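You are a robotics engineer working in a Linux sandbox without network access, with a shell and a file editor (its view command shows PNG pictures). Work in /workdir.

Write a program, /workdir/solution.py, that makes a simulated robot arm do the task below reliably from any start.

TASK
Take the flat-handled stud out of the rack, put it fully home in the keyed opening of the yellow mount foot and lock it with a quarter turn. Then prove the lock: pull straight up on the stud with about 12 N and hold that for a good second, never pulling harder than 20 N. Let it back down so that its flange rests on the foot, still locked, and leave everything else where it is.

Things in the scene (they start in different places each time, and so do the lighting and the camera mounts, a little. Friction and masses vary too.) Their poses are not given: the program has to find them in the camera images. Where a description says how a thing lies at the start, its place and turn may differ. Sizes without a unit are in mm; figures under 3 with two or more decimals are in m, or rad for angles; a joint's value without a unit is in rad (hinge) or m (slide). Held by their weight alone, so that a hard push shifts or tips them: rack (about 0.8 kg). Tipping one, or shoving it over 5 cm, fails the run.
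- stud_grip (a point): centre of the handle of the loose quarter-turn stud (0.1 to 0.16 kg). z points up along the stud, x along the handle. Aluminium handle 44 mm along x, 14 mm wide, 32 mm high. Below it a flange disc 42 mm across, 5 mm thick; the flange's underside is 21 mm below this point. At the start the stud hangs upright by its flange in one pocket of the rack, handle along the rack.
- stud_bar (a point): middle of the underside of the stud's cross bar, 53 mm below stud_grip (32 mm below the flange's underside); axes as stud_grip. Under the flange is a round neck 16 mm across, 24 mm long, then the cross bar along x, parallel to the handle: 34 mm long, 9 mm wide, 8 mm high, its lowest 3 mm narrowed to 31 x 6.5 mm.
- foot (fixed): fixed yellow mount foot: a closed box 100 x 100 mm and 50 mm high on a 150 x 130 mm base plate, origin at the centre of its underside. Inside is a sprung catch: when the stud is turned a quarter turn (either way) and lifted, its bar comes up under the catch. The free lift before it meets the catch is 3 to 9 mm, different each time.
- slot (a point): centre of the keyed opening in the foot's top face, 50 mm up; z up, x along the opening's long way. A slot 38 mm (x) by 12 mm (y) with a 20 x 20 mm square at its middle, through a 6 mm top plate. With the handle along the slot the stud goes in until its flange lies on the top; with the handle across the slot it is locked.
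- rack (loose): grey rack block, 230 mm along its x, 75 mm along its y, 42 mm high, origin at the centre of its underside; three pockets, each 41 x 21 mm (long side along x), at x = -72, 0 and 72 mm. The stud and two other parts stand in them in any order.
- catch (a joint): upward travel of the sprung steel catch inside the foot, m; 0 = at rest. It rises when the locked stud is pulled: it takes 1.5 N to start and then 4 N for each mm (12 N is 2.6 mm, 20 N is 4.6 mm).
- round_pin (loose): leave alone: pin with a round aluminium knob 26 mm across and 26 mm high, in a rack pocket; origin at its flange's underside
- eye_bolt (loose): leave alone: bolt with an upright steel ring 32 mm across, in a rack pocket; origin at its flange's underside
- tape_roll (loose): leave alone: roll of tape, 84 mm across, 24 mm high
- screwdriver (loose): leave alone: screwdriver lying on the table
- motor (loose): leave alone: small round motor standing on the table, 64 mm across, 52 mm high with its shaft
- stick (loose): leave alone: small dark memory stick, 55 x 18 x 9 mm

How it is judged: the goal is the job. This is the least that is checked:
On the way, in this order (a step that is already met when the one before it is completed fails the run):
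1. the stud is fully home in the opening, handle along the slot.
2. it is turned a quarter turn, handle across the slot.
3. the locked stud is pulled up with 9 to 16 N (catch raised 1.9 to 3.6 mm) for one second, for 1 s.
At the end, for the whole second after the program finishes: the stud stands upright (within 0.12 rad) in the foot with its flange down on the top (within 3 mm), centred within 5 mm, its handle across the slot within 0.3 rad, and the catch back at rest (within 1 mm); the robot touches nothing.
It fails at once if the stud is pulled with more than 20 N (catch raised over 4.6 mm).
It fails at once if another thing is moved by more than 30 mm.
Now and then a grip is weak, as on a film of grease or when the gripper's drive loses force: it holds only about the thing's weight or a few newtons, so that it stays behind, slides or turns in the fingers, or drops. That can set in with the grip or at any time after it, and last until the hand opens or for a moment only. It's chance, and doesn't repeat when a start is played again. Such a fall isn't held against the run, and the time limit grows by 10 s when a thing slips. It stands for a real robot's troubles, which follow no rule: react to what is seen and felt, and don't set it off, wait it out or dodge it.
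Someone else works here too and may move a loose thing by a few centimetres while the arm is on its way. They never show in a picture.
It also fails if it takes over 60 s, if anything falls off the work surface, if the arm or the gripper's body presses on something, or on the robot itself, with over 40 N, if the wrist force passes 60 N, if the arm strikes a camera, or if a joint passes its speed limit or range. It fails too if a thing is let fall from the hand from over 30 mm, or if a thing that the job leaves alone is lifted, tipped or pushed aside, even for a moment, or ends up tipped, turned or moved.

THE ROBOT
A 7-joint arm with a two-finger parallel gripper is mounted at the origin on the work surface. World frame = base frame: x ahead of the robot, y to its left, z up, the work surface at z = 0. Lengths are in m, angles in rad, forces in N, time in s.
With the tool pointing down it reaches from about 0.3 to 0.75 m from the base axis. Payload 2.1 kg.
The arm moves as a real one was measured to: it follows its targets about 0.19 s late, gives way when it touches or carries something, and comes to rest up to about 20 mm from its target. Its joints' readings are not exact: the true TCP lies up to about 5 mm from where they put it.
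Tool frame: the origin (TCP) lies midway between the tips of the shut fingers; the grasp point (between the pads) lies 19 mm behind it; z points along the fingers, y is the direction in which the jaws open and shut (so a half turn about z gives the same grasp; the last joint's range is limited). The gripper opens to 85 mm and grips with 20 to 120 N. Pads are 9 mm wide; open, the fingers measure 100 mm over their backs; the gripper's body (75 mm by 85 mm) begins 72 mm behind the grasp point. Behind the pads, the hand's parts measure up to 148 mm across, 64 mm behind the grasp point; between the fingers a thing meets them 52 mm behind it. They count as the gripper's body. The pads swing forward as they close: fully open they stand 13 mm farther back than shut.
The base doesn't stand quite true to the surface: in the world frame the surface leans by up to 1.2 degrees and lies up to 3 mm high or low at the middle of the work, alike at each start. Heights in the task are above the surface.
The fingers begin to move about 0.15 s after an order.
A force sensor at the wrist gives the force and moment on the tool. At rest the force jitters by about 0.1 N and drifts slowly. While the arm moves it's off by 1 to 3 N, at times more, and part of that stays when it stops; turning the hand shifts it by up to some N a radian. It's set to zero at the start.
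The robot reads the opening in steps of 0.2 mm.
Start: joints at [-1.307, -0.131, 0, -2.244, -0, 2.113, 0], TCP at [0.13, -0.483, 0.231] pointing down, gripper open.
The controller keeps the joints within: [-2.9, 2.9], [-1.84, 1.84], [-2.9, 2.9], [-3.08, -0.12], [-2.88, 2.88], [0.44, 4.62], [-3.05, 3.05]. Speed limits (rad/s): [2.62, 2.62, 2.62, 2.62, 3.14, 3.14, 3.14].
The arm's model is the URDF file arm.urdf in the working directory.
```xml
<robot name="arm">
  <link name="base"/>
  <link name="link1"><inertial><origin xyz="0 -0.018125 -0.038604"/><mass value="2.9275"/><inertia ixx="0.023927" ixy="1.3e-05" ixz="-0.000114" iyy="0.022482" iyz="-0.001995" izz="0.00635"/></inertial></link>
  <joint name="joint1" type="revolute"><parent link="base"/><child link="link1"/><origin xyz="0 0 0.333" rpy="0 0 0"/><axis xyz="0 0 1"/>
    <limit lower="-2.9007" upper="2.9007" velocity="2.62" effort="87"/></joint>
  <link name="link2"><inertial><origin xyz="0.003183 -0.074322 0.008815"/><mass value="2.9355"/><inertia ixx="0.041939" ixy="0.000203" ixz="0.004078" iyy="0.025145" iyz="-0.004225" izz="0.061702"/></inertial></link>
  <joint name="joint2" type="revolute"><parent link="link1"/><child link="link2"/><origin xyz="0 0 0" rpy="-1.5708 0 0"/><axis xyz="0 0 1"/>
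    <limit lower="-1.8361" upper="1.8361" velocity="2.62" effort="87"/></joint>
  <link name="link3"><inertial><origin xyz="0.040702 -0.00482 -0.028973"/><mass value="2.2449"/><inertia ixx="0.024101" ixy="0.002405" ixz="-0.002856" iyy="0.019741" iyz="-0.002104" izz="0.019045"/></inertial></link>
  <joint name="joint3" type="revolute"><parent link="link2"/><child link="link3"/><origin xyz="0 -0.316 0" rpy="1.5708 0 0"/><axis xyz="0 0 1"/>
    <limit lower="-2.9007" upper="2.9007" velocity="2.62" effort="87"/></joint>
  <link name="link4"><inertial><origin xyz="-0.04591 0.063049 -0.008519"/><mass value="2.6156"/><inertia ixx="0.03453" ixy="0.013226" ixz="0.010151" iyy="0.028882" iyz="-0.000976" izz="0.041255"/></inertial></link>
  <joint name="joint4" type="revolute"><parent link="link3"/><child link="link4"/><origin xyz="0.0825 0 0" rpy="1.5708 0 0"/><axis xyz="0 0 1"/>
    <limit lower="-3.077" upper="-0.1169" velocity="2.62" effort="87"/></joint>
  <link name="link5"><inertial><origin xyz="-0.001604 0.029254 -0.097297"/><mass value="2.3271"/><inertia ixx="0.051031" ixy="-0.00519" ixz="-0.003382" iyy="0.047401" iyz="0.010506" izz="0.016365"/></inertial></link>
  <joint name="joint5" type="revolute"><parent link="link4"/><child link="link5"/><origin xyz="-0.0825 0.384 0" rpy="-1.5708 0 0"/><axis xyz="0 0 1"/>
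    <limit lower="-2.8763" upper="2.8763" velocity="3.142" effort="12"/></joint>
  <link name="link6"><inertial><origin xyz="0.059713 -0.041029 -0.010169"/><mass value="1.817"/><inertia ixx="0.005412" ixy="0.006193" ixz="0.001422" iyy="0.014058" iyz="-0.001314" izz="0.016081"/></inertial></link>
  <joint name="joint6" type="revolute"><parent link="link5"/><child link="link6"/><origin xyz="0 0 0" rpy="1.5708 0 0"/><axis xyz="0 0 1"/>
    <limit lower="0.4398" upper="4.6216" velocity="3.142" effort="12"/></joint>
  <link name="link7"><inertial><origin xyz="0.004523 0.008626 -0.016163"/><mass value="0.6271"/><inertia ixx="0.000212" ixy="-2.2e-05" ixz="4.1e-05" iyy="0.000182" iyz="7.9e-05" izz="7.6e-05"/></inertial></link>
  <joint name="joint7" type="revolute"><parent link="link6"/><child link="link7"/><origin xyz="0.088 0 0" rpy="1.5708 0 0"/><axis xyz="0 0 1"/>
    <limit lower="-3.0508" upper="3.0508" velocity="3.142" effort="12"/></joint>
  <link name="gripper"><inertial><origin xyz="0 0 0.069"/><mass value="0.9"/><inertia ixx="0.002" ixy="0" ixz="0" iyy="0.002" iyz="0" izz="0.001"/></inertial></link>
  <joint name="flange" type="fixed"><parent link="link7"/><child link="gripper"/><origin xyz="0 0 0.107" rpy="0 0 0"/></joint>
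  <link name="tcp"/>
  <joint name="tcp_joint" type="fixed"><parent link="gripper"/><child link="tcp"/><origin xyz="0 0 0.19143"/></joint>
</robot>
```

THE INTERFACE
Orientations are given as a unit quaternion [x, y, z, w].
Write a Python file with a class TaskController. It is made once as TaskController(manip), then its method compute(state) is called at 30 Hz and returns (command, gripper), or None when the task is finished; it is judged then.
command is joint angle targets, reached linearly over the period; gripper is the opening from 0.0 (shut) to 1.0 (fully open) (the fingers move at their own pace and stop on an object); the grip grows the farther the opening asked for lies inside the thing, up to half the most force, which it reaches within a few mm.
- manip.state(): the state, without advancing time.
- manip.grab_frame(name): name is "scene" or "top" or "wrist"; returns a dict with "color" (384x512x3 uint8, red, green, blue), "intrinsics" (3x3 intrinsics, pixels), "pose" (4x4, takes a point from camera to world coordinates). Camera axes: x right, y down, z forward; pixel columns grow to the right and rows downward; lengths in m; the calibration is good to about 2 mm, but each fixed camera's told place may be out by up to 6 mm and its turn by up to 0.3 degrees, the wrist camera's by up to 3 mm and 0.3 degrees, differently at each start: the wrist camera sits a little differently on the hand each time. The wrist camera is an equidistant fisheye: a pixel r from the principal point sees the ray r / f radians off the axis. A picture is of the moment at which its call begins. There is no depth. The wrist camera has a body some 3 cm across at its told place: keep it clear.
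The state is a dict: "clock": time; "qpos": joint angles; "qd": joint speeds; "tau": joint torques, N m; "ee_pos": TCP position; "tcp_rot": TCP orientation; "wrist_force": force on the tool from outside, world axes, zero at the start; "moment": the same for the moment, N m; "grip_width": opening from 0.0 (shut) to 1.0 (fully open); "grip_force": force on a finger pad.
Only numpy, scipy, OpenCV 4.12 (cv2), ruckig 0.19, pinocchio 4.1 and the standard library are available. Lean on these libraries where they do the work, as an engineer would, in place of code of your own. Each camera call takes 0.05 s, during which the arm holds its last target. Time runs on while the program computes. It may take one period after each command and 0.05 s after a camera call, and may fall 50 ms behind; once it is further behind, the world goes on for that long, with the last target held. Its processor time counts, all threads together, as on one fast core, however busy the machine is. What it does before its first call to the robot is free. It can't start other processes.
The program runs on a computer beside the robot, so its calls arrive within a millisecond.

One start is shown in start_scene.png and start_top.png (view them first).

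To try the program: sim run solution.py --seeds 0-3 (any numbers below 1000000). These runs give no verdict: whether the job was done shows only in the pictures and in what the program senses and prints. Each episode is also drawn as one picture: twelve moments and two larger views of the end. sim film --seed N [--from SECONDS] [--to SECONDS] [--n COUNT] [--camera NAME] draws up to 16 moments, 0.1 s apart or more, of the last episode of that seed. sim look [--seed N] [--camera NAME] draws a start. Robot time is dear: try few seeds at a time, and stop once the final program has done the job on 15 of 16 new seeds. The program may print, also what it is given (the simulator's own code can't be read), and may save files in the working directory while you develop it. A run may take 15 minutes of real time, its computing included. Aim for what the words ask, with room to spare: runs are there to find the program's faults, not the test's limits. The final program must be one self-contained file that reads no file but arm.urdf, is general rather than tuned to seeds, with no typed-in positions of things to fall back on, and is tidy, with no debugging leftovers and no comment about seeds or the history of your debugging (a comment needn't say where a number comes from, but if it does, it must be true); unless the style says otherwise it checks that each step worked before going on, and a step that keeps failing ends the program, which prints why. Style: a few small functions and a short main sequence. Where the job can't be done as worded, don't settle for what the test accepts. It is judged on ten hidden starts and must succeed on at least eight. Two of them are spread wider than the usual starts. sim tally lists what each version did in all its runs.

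View /workdir/start_scene.png

View /workdir/start_top.png

```bash
cd /workdir; ls -la; sim --help; sim run --help; sim look --help; sim film --help; nproc; python3 -V
```

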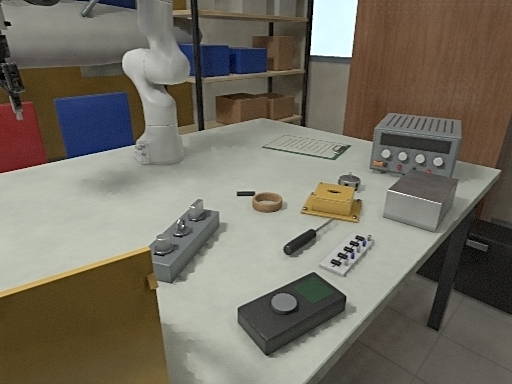

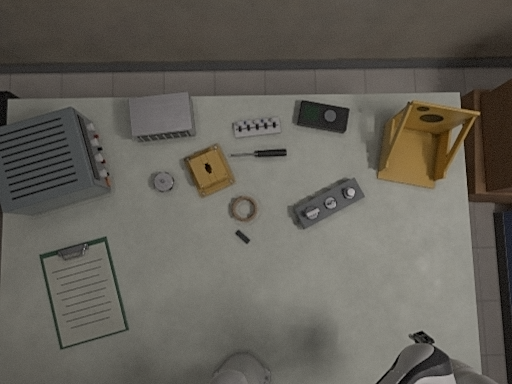

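```text
total 544
drwxr-xr-x  3 agent agent   4096 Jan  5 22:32 .
drwxr-xr-x 23 root  root    4096 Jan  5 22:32 ..
-rw-r--r--  1 agent agent   3549 Jan  1  1970 arm.urdf
drwxr-xr-x  2 agent agent   4096 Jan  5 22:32 pics
-rw-r--r--  1 agent agent 280763 Jan  1  1970 start_scene.png
-rw-r--r--  1 agent agent 257124 Jan  1  1970 start_top.png
usage: sim [-h] {run,look,film,tally} ...

positional arguments:
  {run,look,film,tally}

options:
  -h, --help            show this help message and exit
usage: sim run [-h] [--seeds SEEDS] [--film] program

positional arguments:
  program

options:
  -h, --help     show this help message and exit
  --seeds SEEDS
  --film
usage: sim look [-h] [--seed SEED] [--camera CAMERA]

options:
  -h, --help       show this help message and exit
  --seed SEED
  --camera CAMERA
usage: sim film [-h] [--seed SEED] [--from START] [--to STOP] [--n N]
                [--camera CAMERA]

options:
  -h, --help       show this help message and exit
  --seed SEED
  --from START
  --to STOP
  --n N
  --camera CAMERA
4
Python 3.13.15
```

```bash
cd /workdir; for s in 1 2 3 4 5 6 7 8; do sim look --seed $s --camera top; done; sim look --seed 0 --camera wrist; ls pics; sim tally
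```

```text
picture: /workdir/pics/look_1.png
picture: /workdir/pics/look_2.png
picture: /workdir/pics/look_3.png
picture: /workdir/pics/look_4.png
picture: /workdir/pics/look_5.png
picture: /workdir/pics/look_6.png
picture: /workdir/pics/look_7.png
picture: /workdir/pics/look_8.png
picture: /workdir/pics/look_9.png
look_1.png
look_2.png
look_3.png
look_4.png
look_5.png
look_6.png
look_7.png
look_8.png
look_9.png
no runs yet
```

```bash
cd /workdir; python3 -c "
import cv2,numpy as np
I=[cv2.imread(f'pics/look_{i}.png') for i in range(1,10)]
print([i.shape for i in I])
cv2.imwrite('m.png',np.vstack([np.hstack(I[k:k+3]) for k in (0,3,6)]))"
```

View /workdir/m.png

```text
[(384, 512, 3), (384, 512, 3), (384, 512, 3), (384, 512, 3), (384, 512, 3), (384, 512, 3), (384, 512, 3), (384, 512, 3), (384, 512, 3)]
```

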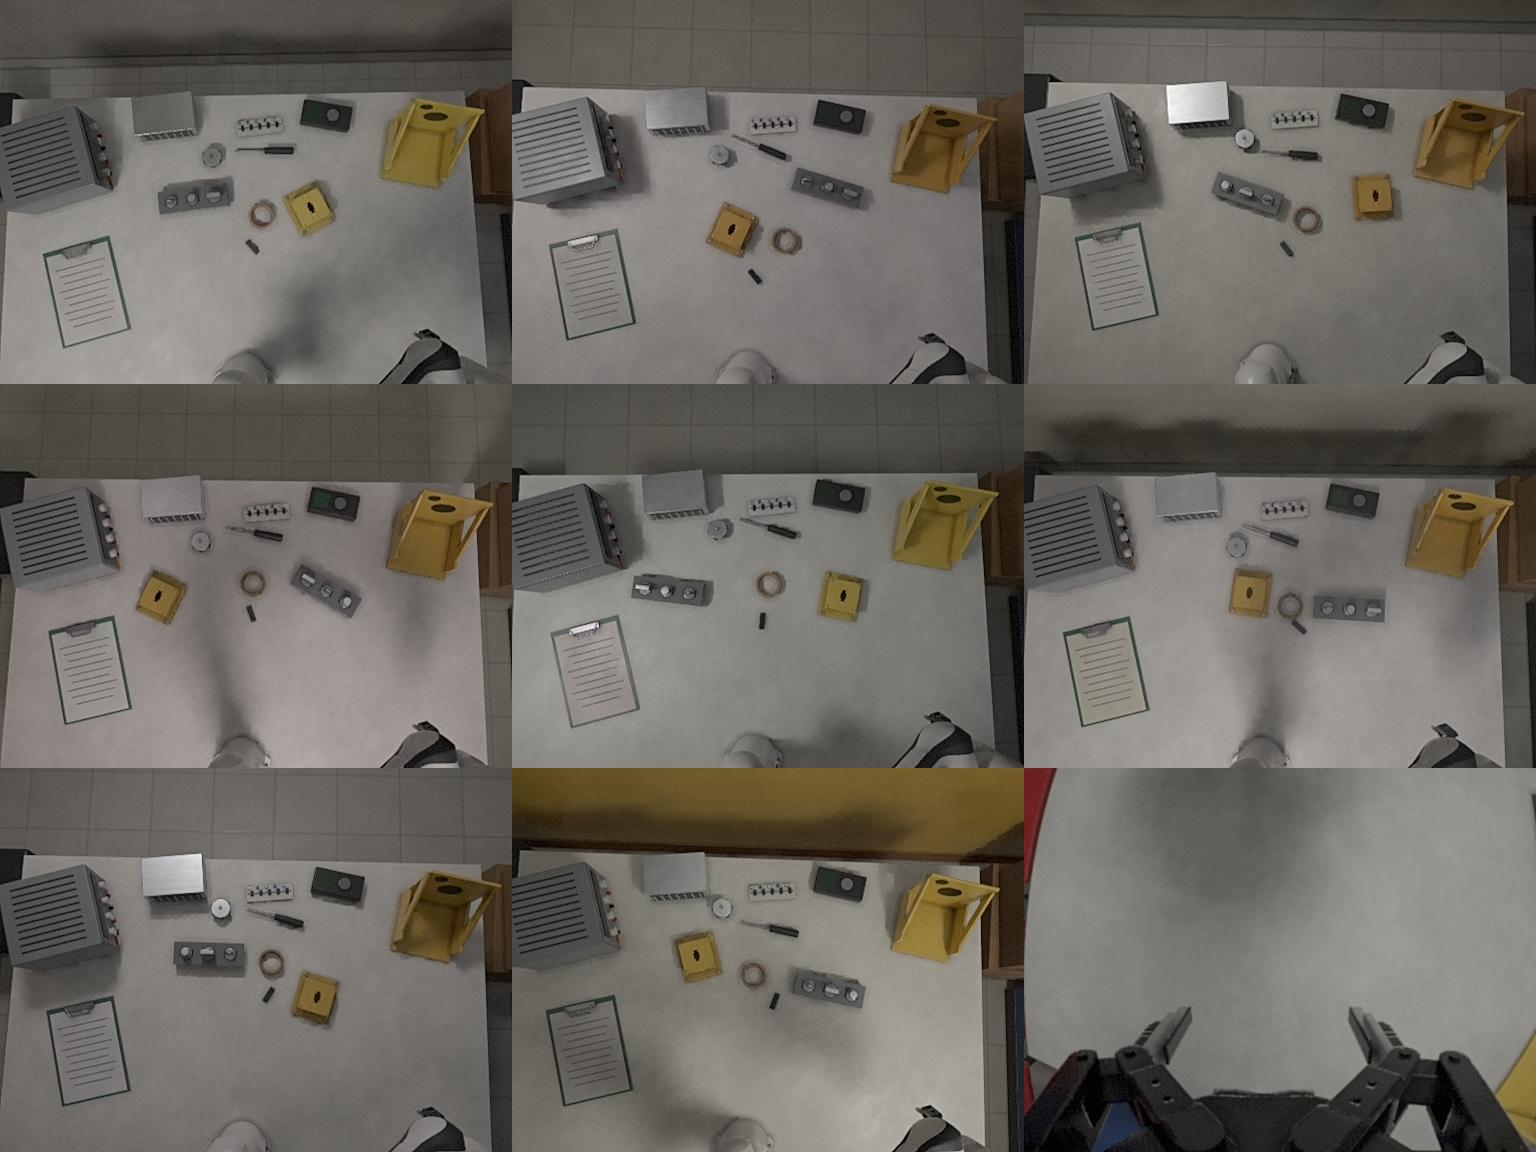

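```bash
cd /workdir; mkdir -p d; cat > p0.py <<'E'
import numpy as np,pickle,time,os
from scipy.spatial.transform import Rotation as R
np.set_printoptions(precision=4,suppress=True)
class TaskController:
    def __init__(s,m): s.m=m
    def compute(s,st):
        F={n:s.m.grab_frame(n) for n in("top","scene","wrist")}
        print(st)
        for n,f in F.items(): print(n,f['intrinsics'],f['pose'],f.keys())
        T=np.eye(4);T[:3,:3]=R.from_quat(st['tcp_rot']).as_matrix();T[:3,3]=st['ee_pos']
        print(T,np.linalg.inv(T)@F['wrist']['pose'])
        pickle.dump((st,F),open('d/start_%d.pkl'%len([f for f in os.listdir('d') if f.startswith('start')]),'wb'))
E
sim run p0.py --seeds 0; ls d
```

```text
seed 0: ran (1.45 s)
  peaks (forces smoothed over 0.04 s; joint_speed as a share of its limit): {'wrist_N': 0.04, 'joint_speed': 0.0}
  printed:
    {'clock': 0.0, 'qpos': array([-1.307 , -0.1264,  0.    , -2.2439, -0.    ,  2.1125,  0.    ]), 'qd': array([-0.0008, -0.0008, -0.0011, -0.0011,  0.0002,  0.0016,  0.    ]), 'tau': array([  0.0108, -27.3641,  -0.0851,  23.5271,   0.6799,   2.5019,
             0.0158]), 'ee_pos': array([ 0.1302, -0.4821,  0.2289]), 'tcp_rot': array([ 0.794 , -0.608 , -0.002 , -0.0015]), 'wrist_force': array([0., 0., 0.]), 'moment': array([-0.0032, -0.0021, -0.0048]), 'grip_force': 0.0, 'grip_width': 0.9996955503512881}
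    top [[376.5437   0.     255.2239]
     [  0.     376.5437 198.9739]
     [  0.       0.       1.    ]] [[-0.0074 -0.995   0.0998  0.4489]
     [-0.9999  0.0059 -0.0149 -0.037 ]
     [ 0.0143 -0.0999 -0.9949  1.2589]
     [ 0.      0.      0.      1.    ]] dict_keys(['color', 'intrinsics', 'pose'])
    scene [[348.9081   0.     263.9851]
     [  0.     348.9081 192.577 ]
     [  0.       0.       1.    ]] [[ 0.733   0.3037 -0.6086  1.1201]
     [ 0.6802 -0.3327  0.6532 -0.6452]
     [-0.0042 -0.8928 -0.4505  0.4774]
     [ 0.      0.      0.      1.    ]] dict_keys(['color', 'intrinsics', 'pose'])
    wrist [[321.3271   0.     255.0591]
     [  0.     321.3271 189.3601]
     [  0.       0.       1.    ]] [[ 0.9654  0.2526  0.0646  0.1177]
     [ 0.2607 -0.9358 -0.2374 -0.4126]
     [ 0.0005  0.246  -0.9693  0.3999]
     [ 0.      0.      0.      1.    ]] dict_keys(['color', 'intrinsics', 'pose'])
    [[ 0.2607 -0.9654 -0.0013  0.1302]
     [-0.9654 -0.2607  0.0048 -0.4821]
     [-0.005   0.     -1.      0.2289]
     [ 0.      0.      0.      1.    ]] [[ 0.      0.968   0.2509 -0.0712]
     [-1.      0.0001 -0.0005 -0.006 ]
     [-0.0005 -0.2509  0.968  -0.1707]
     [ 0.      0.      0.      1.    ]]
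1 run
start_0.pkl
```

```bash
cd /workdir; mkdir -p tops; for i in 1 2 3 4 5 6 7 8; do cp pics/look_$i.png tops/$i.png; done; for s in $(seq 9 32); do p=$(sim look --seed $s --camera top | awk '{print $2}'); cp $p tops/$s.png; done; python3 -c "
import cv2,numpy as np
I=[cv2.imread(f'tops/{i}.png')[80:320,60:460] for i in range(9,33)]
cv2.imwrite('m.png',np.vstack([np.hstack(I[k:k+4]) for k in range(0,24,4)]))"
```

View /workdir/m.png

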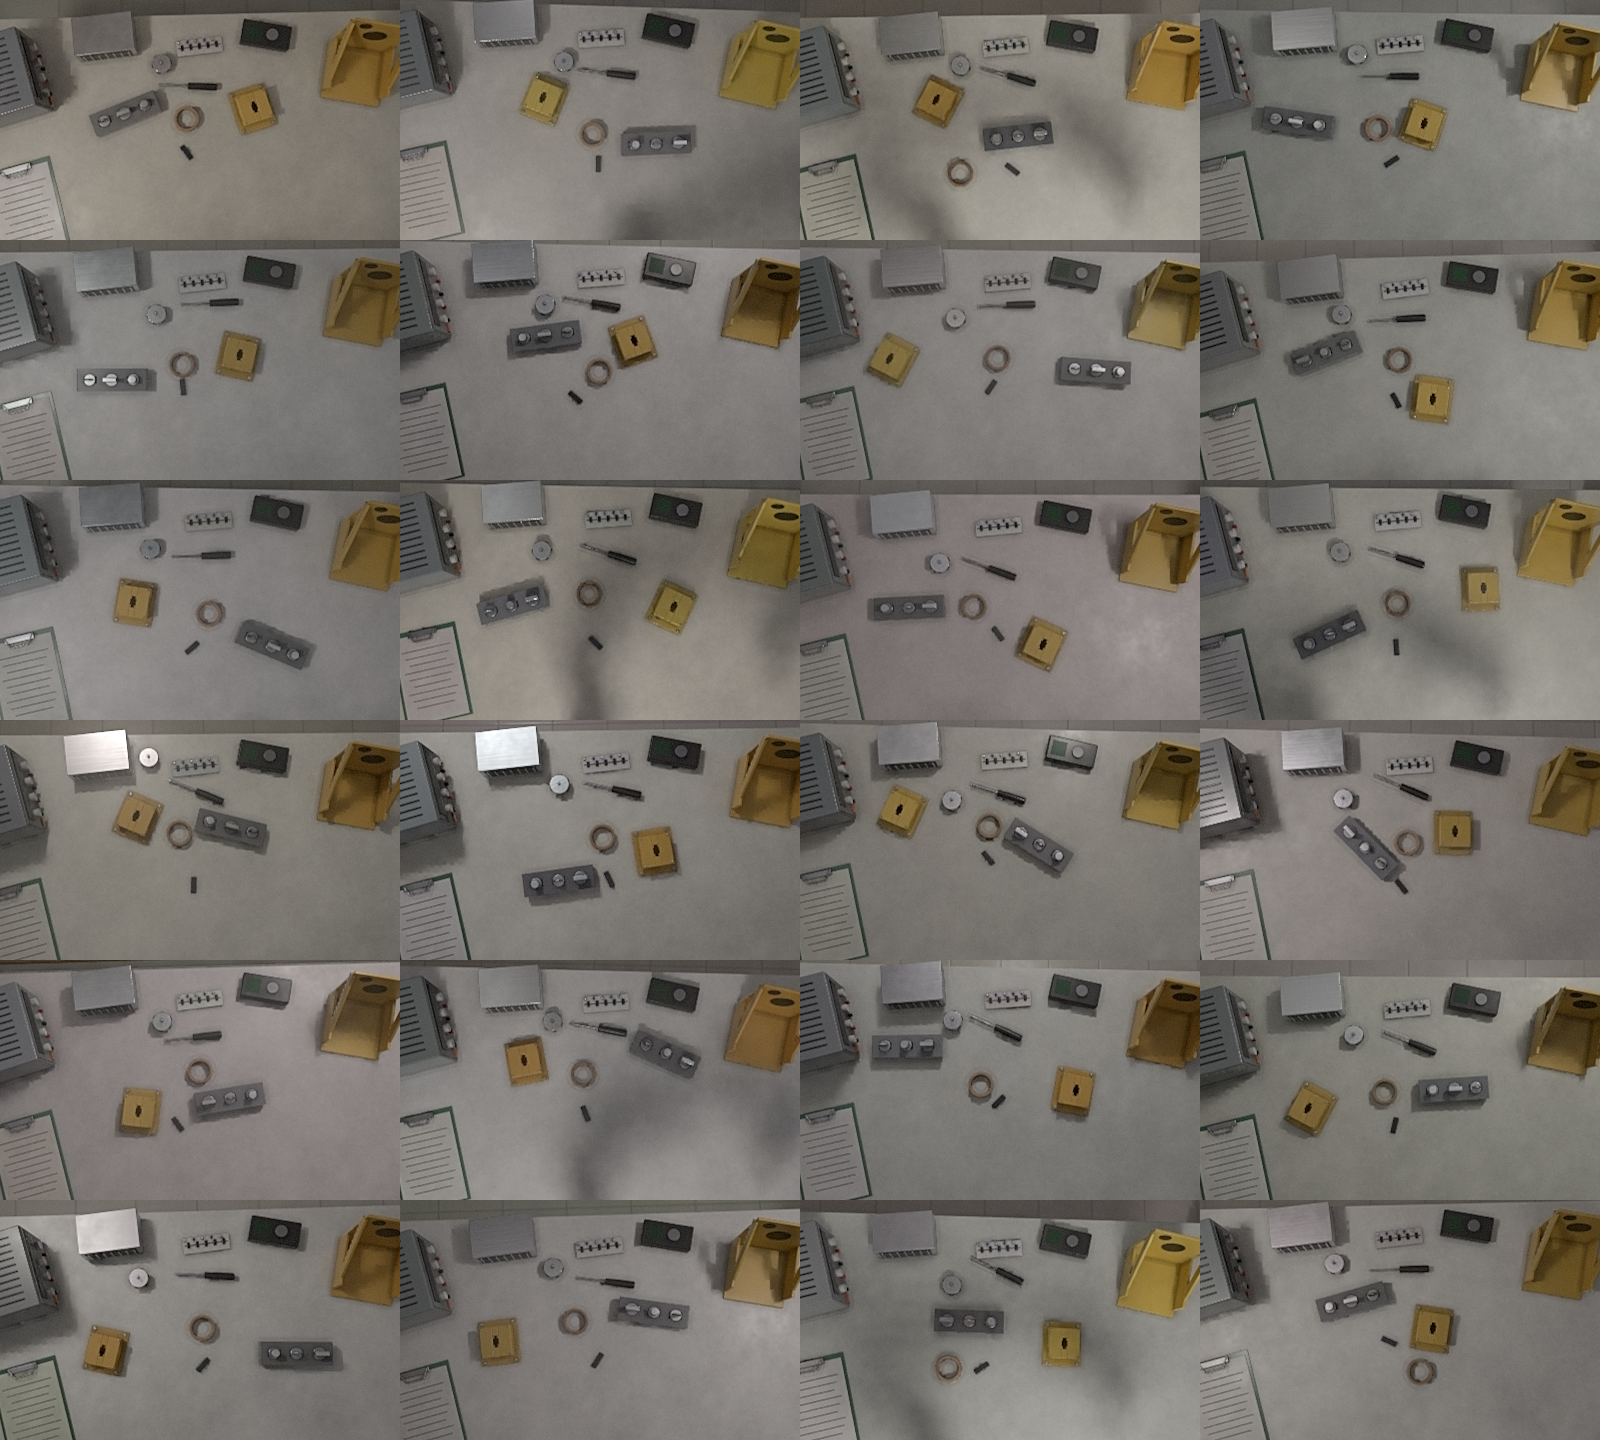

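```bash
cd /workdir; cat > v0.py <<'E'
import cv2
import numpy as np
import pinocchio as pin
from scipy.spatial.transform import Rotation
cv2.setNumThreads(1)
MM=1e-3
def rot_z(a):
    c,s=np.cos(a),np.sin(a)
    return np.array([[c,-s,0],[s,c,0],[0,0,1.]])
class View:
    def __init__(s,f,fisheye):
        s.color=f['color'];s.K=np.array(f['intrinsics']);s.pose=np.array(f['pose']);s.fisheye=fisheye
    def project(s,P):
        p=(P-s.pose[:3,3])@s.pose[:3,:3]
        if s.fisheye:
            r=np.hypot(p[...,0],p[...,1])+1e-12
            k=np.arctan2(r,p[...,2])/r
        else: k=1/p[...,2]
        return p[...,:2]*k[...,None]*s.K[[0,1],[0,1]]+s.K[:2,2]
    def plan(s,centre,half,step,yaw=0):
        u,v=np.meshgrid(np.arange(-half[0],half[0]+step/2,step),np.arange(-half[1],half[1]+step/2,step))
        P=np.dstack([u,v,0*u])@rot_z(yaw).T+centre
        return cv2.remap(s.color,s.project(P).astype(np.float32),None,cv2.INTER_LINEAR,borderMode=cv2.BORDER_REPLICATE),P
def mean_under(img,mask):
    return cv2.filter2D(img,-1,(mask/mask.sum()).astype(np.float32))
def find_rack(view,centre=(0.4,0,0.042),half=(0.42,0.6),step=4*MM):
    img,P=view.plan(centre,half,step)
    g=np.log(img.astype(np.float32).mean(2)+5)
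    tex=np.abs(g-cv2.GaussianBlur(g,(0,0),1.5))
    n=int(.135/step);u,v=np.meshgrid(*[np.arange(-n,n+1)*step/MM]*2)
    r=np.hypot(P[...,0],P[...,1]); ok=(r>.27)&(r<.8)
    best=(-9,);S=np.full(g.shape,-9.)
    for a in np.radians(np.arange(0,180,5)):
        x,y=np.abs(u*np.cos(a)+v*np.sin(a)),np.abs(v*np.cos(a)-u*np.sin(a))
        d=np.minimum(np.hypot(x,y),np.hypot(x-72,y))
        body=(x<111)&(y<33)&(d>29)
        around=(x<135)&(y<58)&((x>119)|(y>42))
        m=mean_under(g,body)
        sd=np.sqrt(np.maximum(mean_under(g*g,body)-m*m,0))
        sc=np.minimum(mean_under(g,around)-m,.3)-2*sd+2*np.minimum(mean_under(tex,d<22),.12)
        sc[~ok]=-9;S=np.maximum(S,sc)
        i=np.unravel_index(sc.argmax(),sc.shape)
        if sc[i]>best[0]: best=(sc[i],P[i],a)
    return best+(S[np.linalg.norm(P-best[1],axis=2)>.1].max(),)
def yellow(img):
    h,s,v=cv2.split(cv2.cvtColor(img,cv2.COLOR_RGB2HSV))
    return ((h>10)&(h<36)&(s>95)&(v>40)).astype(np.uint8)
def find_foot(view):
    step=2*MM
    img,P=view.plan((0.4,0,.05),(.45,.65),step)
    m=cv2.morphologyEx(yellow(img),cv2.MORPH_CLOSE,np.ones((3,3))).astype(np.float32)
    g=np.log(img[...,0].astype(np.float32)+5)
    u,v=np.meshgrid(*[np.arange(-65,66)*2.]*2);r=np.hypot(u,v)
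    sc=mean_under(m,(r>24)&(r<60))-mean_under(m,(r>105)&(r<130))+np.minimum(mean_under(g,(r>24)&(r<44))-mean_under(g,r<10),1.5)/3
    R=np.hypot(P[...,0],P[...,1]);sc[(R<.27)|(R>.8)]=-9
    i=np.unravel_index(sc.argmax(),sc.shape)
    img,Q=view.plan(P[i],(.03,.03),MM)
    w=img[...,0].astype(float);w=np.maximum(.7*np.median(w)-w,0).ravel();Q=Q.reshape(-1,3)
    c=np.average(Q,0,w);ax=np.linalg.eigh(np.cov(Q[:,:2].T,aweights=w))[1][:,1]
    return sc[i],c,np.arctan2(ax[1],ax[0]),sc[np.linalg.norm(P-c,axis=2)>.1].max()
E
cat > t0.py <<'E'
from v0 import *
import pickle,time
st,F=pickle.load(open('d/start_0.pkl','rb'));O=[]
for i in range(1,33):
    f=dict(F['top']);im=cv2.imread(f'tops/{i}.png');f['color']=im[...,::-1].copy();v=View(f,False)
    t=time.time();a=find_rack(v);b=find_foot(v)
    print(i,np.round([a[0],a[3],b[0],b[3],time.time()-t],2),a[1].round(2),b[1].round(2))
    for r,L in((a,.115),(b,.05)):
        p=v.project(r[1]+np.outer([-L,L],rot_z(r[2])[:,0])).round().astype(int);cv2.line(im,p[0],p[1],(0,0,255))
    O.append(im[120:300,100:420])
cv2.imwrite('m.png',np.vstack([np.hstack(O[k:k+4]) for k in range(0,32,4)]))
E
python3 t0.py
```

View /workdir/m.png

```text
1 [0.39 0.08 1.5  0.5  0.49] [0.58 0.14 0.04] [ 0.54 -0.23  0.05]
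2 [0.36 0.17 1.5  0.41 0.45] [ 0.61 -0.25  0.04] [0.47 0.06 0.05]
3 [0.32 0.21 1.35 0.38 0.46] [0.59 0.05 0.04] [ 0.58 -0.37  0.05]
4 [0.35 0.02 1.44 0.46 0.45] [ 0.55 -0.28  0.04] [0.53 0.26 0.05]
5 [0.36 0.14 1.42 0.42 0.46] [0.55 0.27 0.04] [ 0.53 -0.3   0.05]
6 [0.39 0.04 1.24 0.3  0.44] [ 0.49 -0.28  0.04] [0.54 0.04 0.05]
7 [0.35 0.08 1.38 0.36 0.47] [0.61 0.1  0.04] [ 0.47 -0.25  0.05]
8 [0.35 0.1  1.42 0.5  0.49] [ 0.5  -0.26  0.04] [0.61 0.17 0.05]
9 [0.36 0.1  1.43 0.42 0.46] [0.59 0.17 0.04] [ 0.61 -0.25  0.05]
10 [0.37 0.04 1.29 0.42 0.47] [ 0.5  -0.26  0.04] [0.64 0.12 0.05]
11 [0.34 0.06 1.35 0.45 0.47] [ 0.52 -0.13  0.04] [0.64 0.14 0.05]
12 [0.36 0.1  1.43 0.33 0.46] [0.56 0.27 0.04] [ 0.56 -0.15  0.05]
13 [0.27 0.04 1.31 0.3  0.46] [0.51 0.22 0.04] [ 0.58 -0.2   0.05]
14 [0.37 0.13 1.49 0.41 0.49] [0.64 0.11 0.04] [ 0.63 -0.18  0.05]
15 [0.37 0.06 1.23 0.25 0.47] [ 0.53 -0.38  0.04] [0.57 0.29 0.05]
16 [0.37 0.05 1.43 0.38 0.49] [0.6  0.18 0.04] [ 0.44 -0.17  0.05]
17 [0.4  0.07 1.26 0.28 0.46] [ 0.42 -0.3   0.04] [0.56 0.15 0.05]
18 [0.38 0.07 1.34 0.5  0.46] [0.56 0.22 0.04] [ 0.55 -0.31  0.05]
19 [0.35 0.08 1.43 0.39 0.47] [0.54 0.22 0.04] [ 0.43 -0.21  0.05]
20 [0.4  0.04 1.17 0.49 0.46] [0.46 0.16 0.04] [ 0.61 -0.34  0.05]
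21 [0.4  0.08 1.23 0.37 0.48] [ 0.61 -0.17  0.04] [0.65 0.14 0.05]
22 [0.35 0.1  1.34 0.41 0.46] [0.43 0.06 0.04] [ 0.53 -0.25  0.05]
23 [0.29 0.07 1.47 0.39 0.45] [ 0.55 -0.2   0.04] [0.67 0.26 0.05]
24 [0.36 0.11 1.35 0.39 0.43] [0.55 0.04 0.04] [ 0.59 -0.25  0.05]
25 [0.23 0.07 1.28 0.25 0.43] [ 0.5  -0.16  0.04] [0.47 0.13 0.05]
26 [0.42 0.03 1.3  0.35 0.44] [ 0.66 -0.28  0.04] [0.63 0.18 0.05]
27 [0.24 0.06 1.49 0.38 0.44] [0.68 0.24 0.04] [ 0.53 -0.31  0.05]
28 [0.23 0.13 1.41 0.37 0.44] [ 0.54 -0.24  0.04] [0.48 0.23 0.05]
29 [0.35 0.12 1.38 0.42 0.43] [ 0.45 -0.39  0.04] [0.47 0.24 0.05]
30 [0.35 0.1  1.3  0.37 0.44] [ 0.59 -0.24  0.04] [0.5  0.26 0.05]
31 [0.36 0.04 1.38 0.5  0.44] [0.57 0.03 0.04] [ 0.49 -0.28  0.05]
32 [0.39 0.08 1.48 0.42 0.43] [0.63 0.08 0.04] [ 0.54 -0.17  0.05]
```

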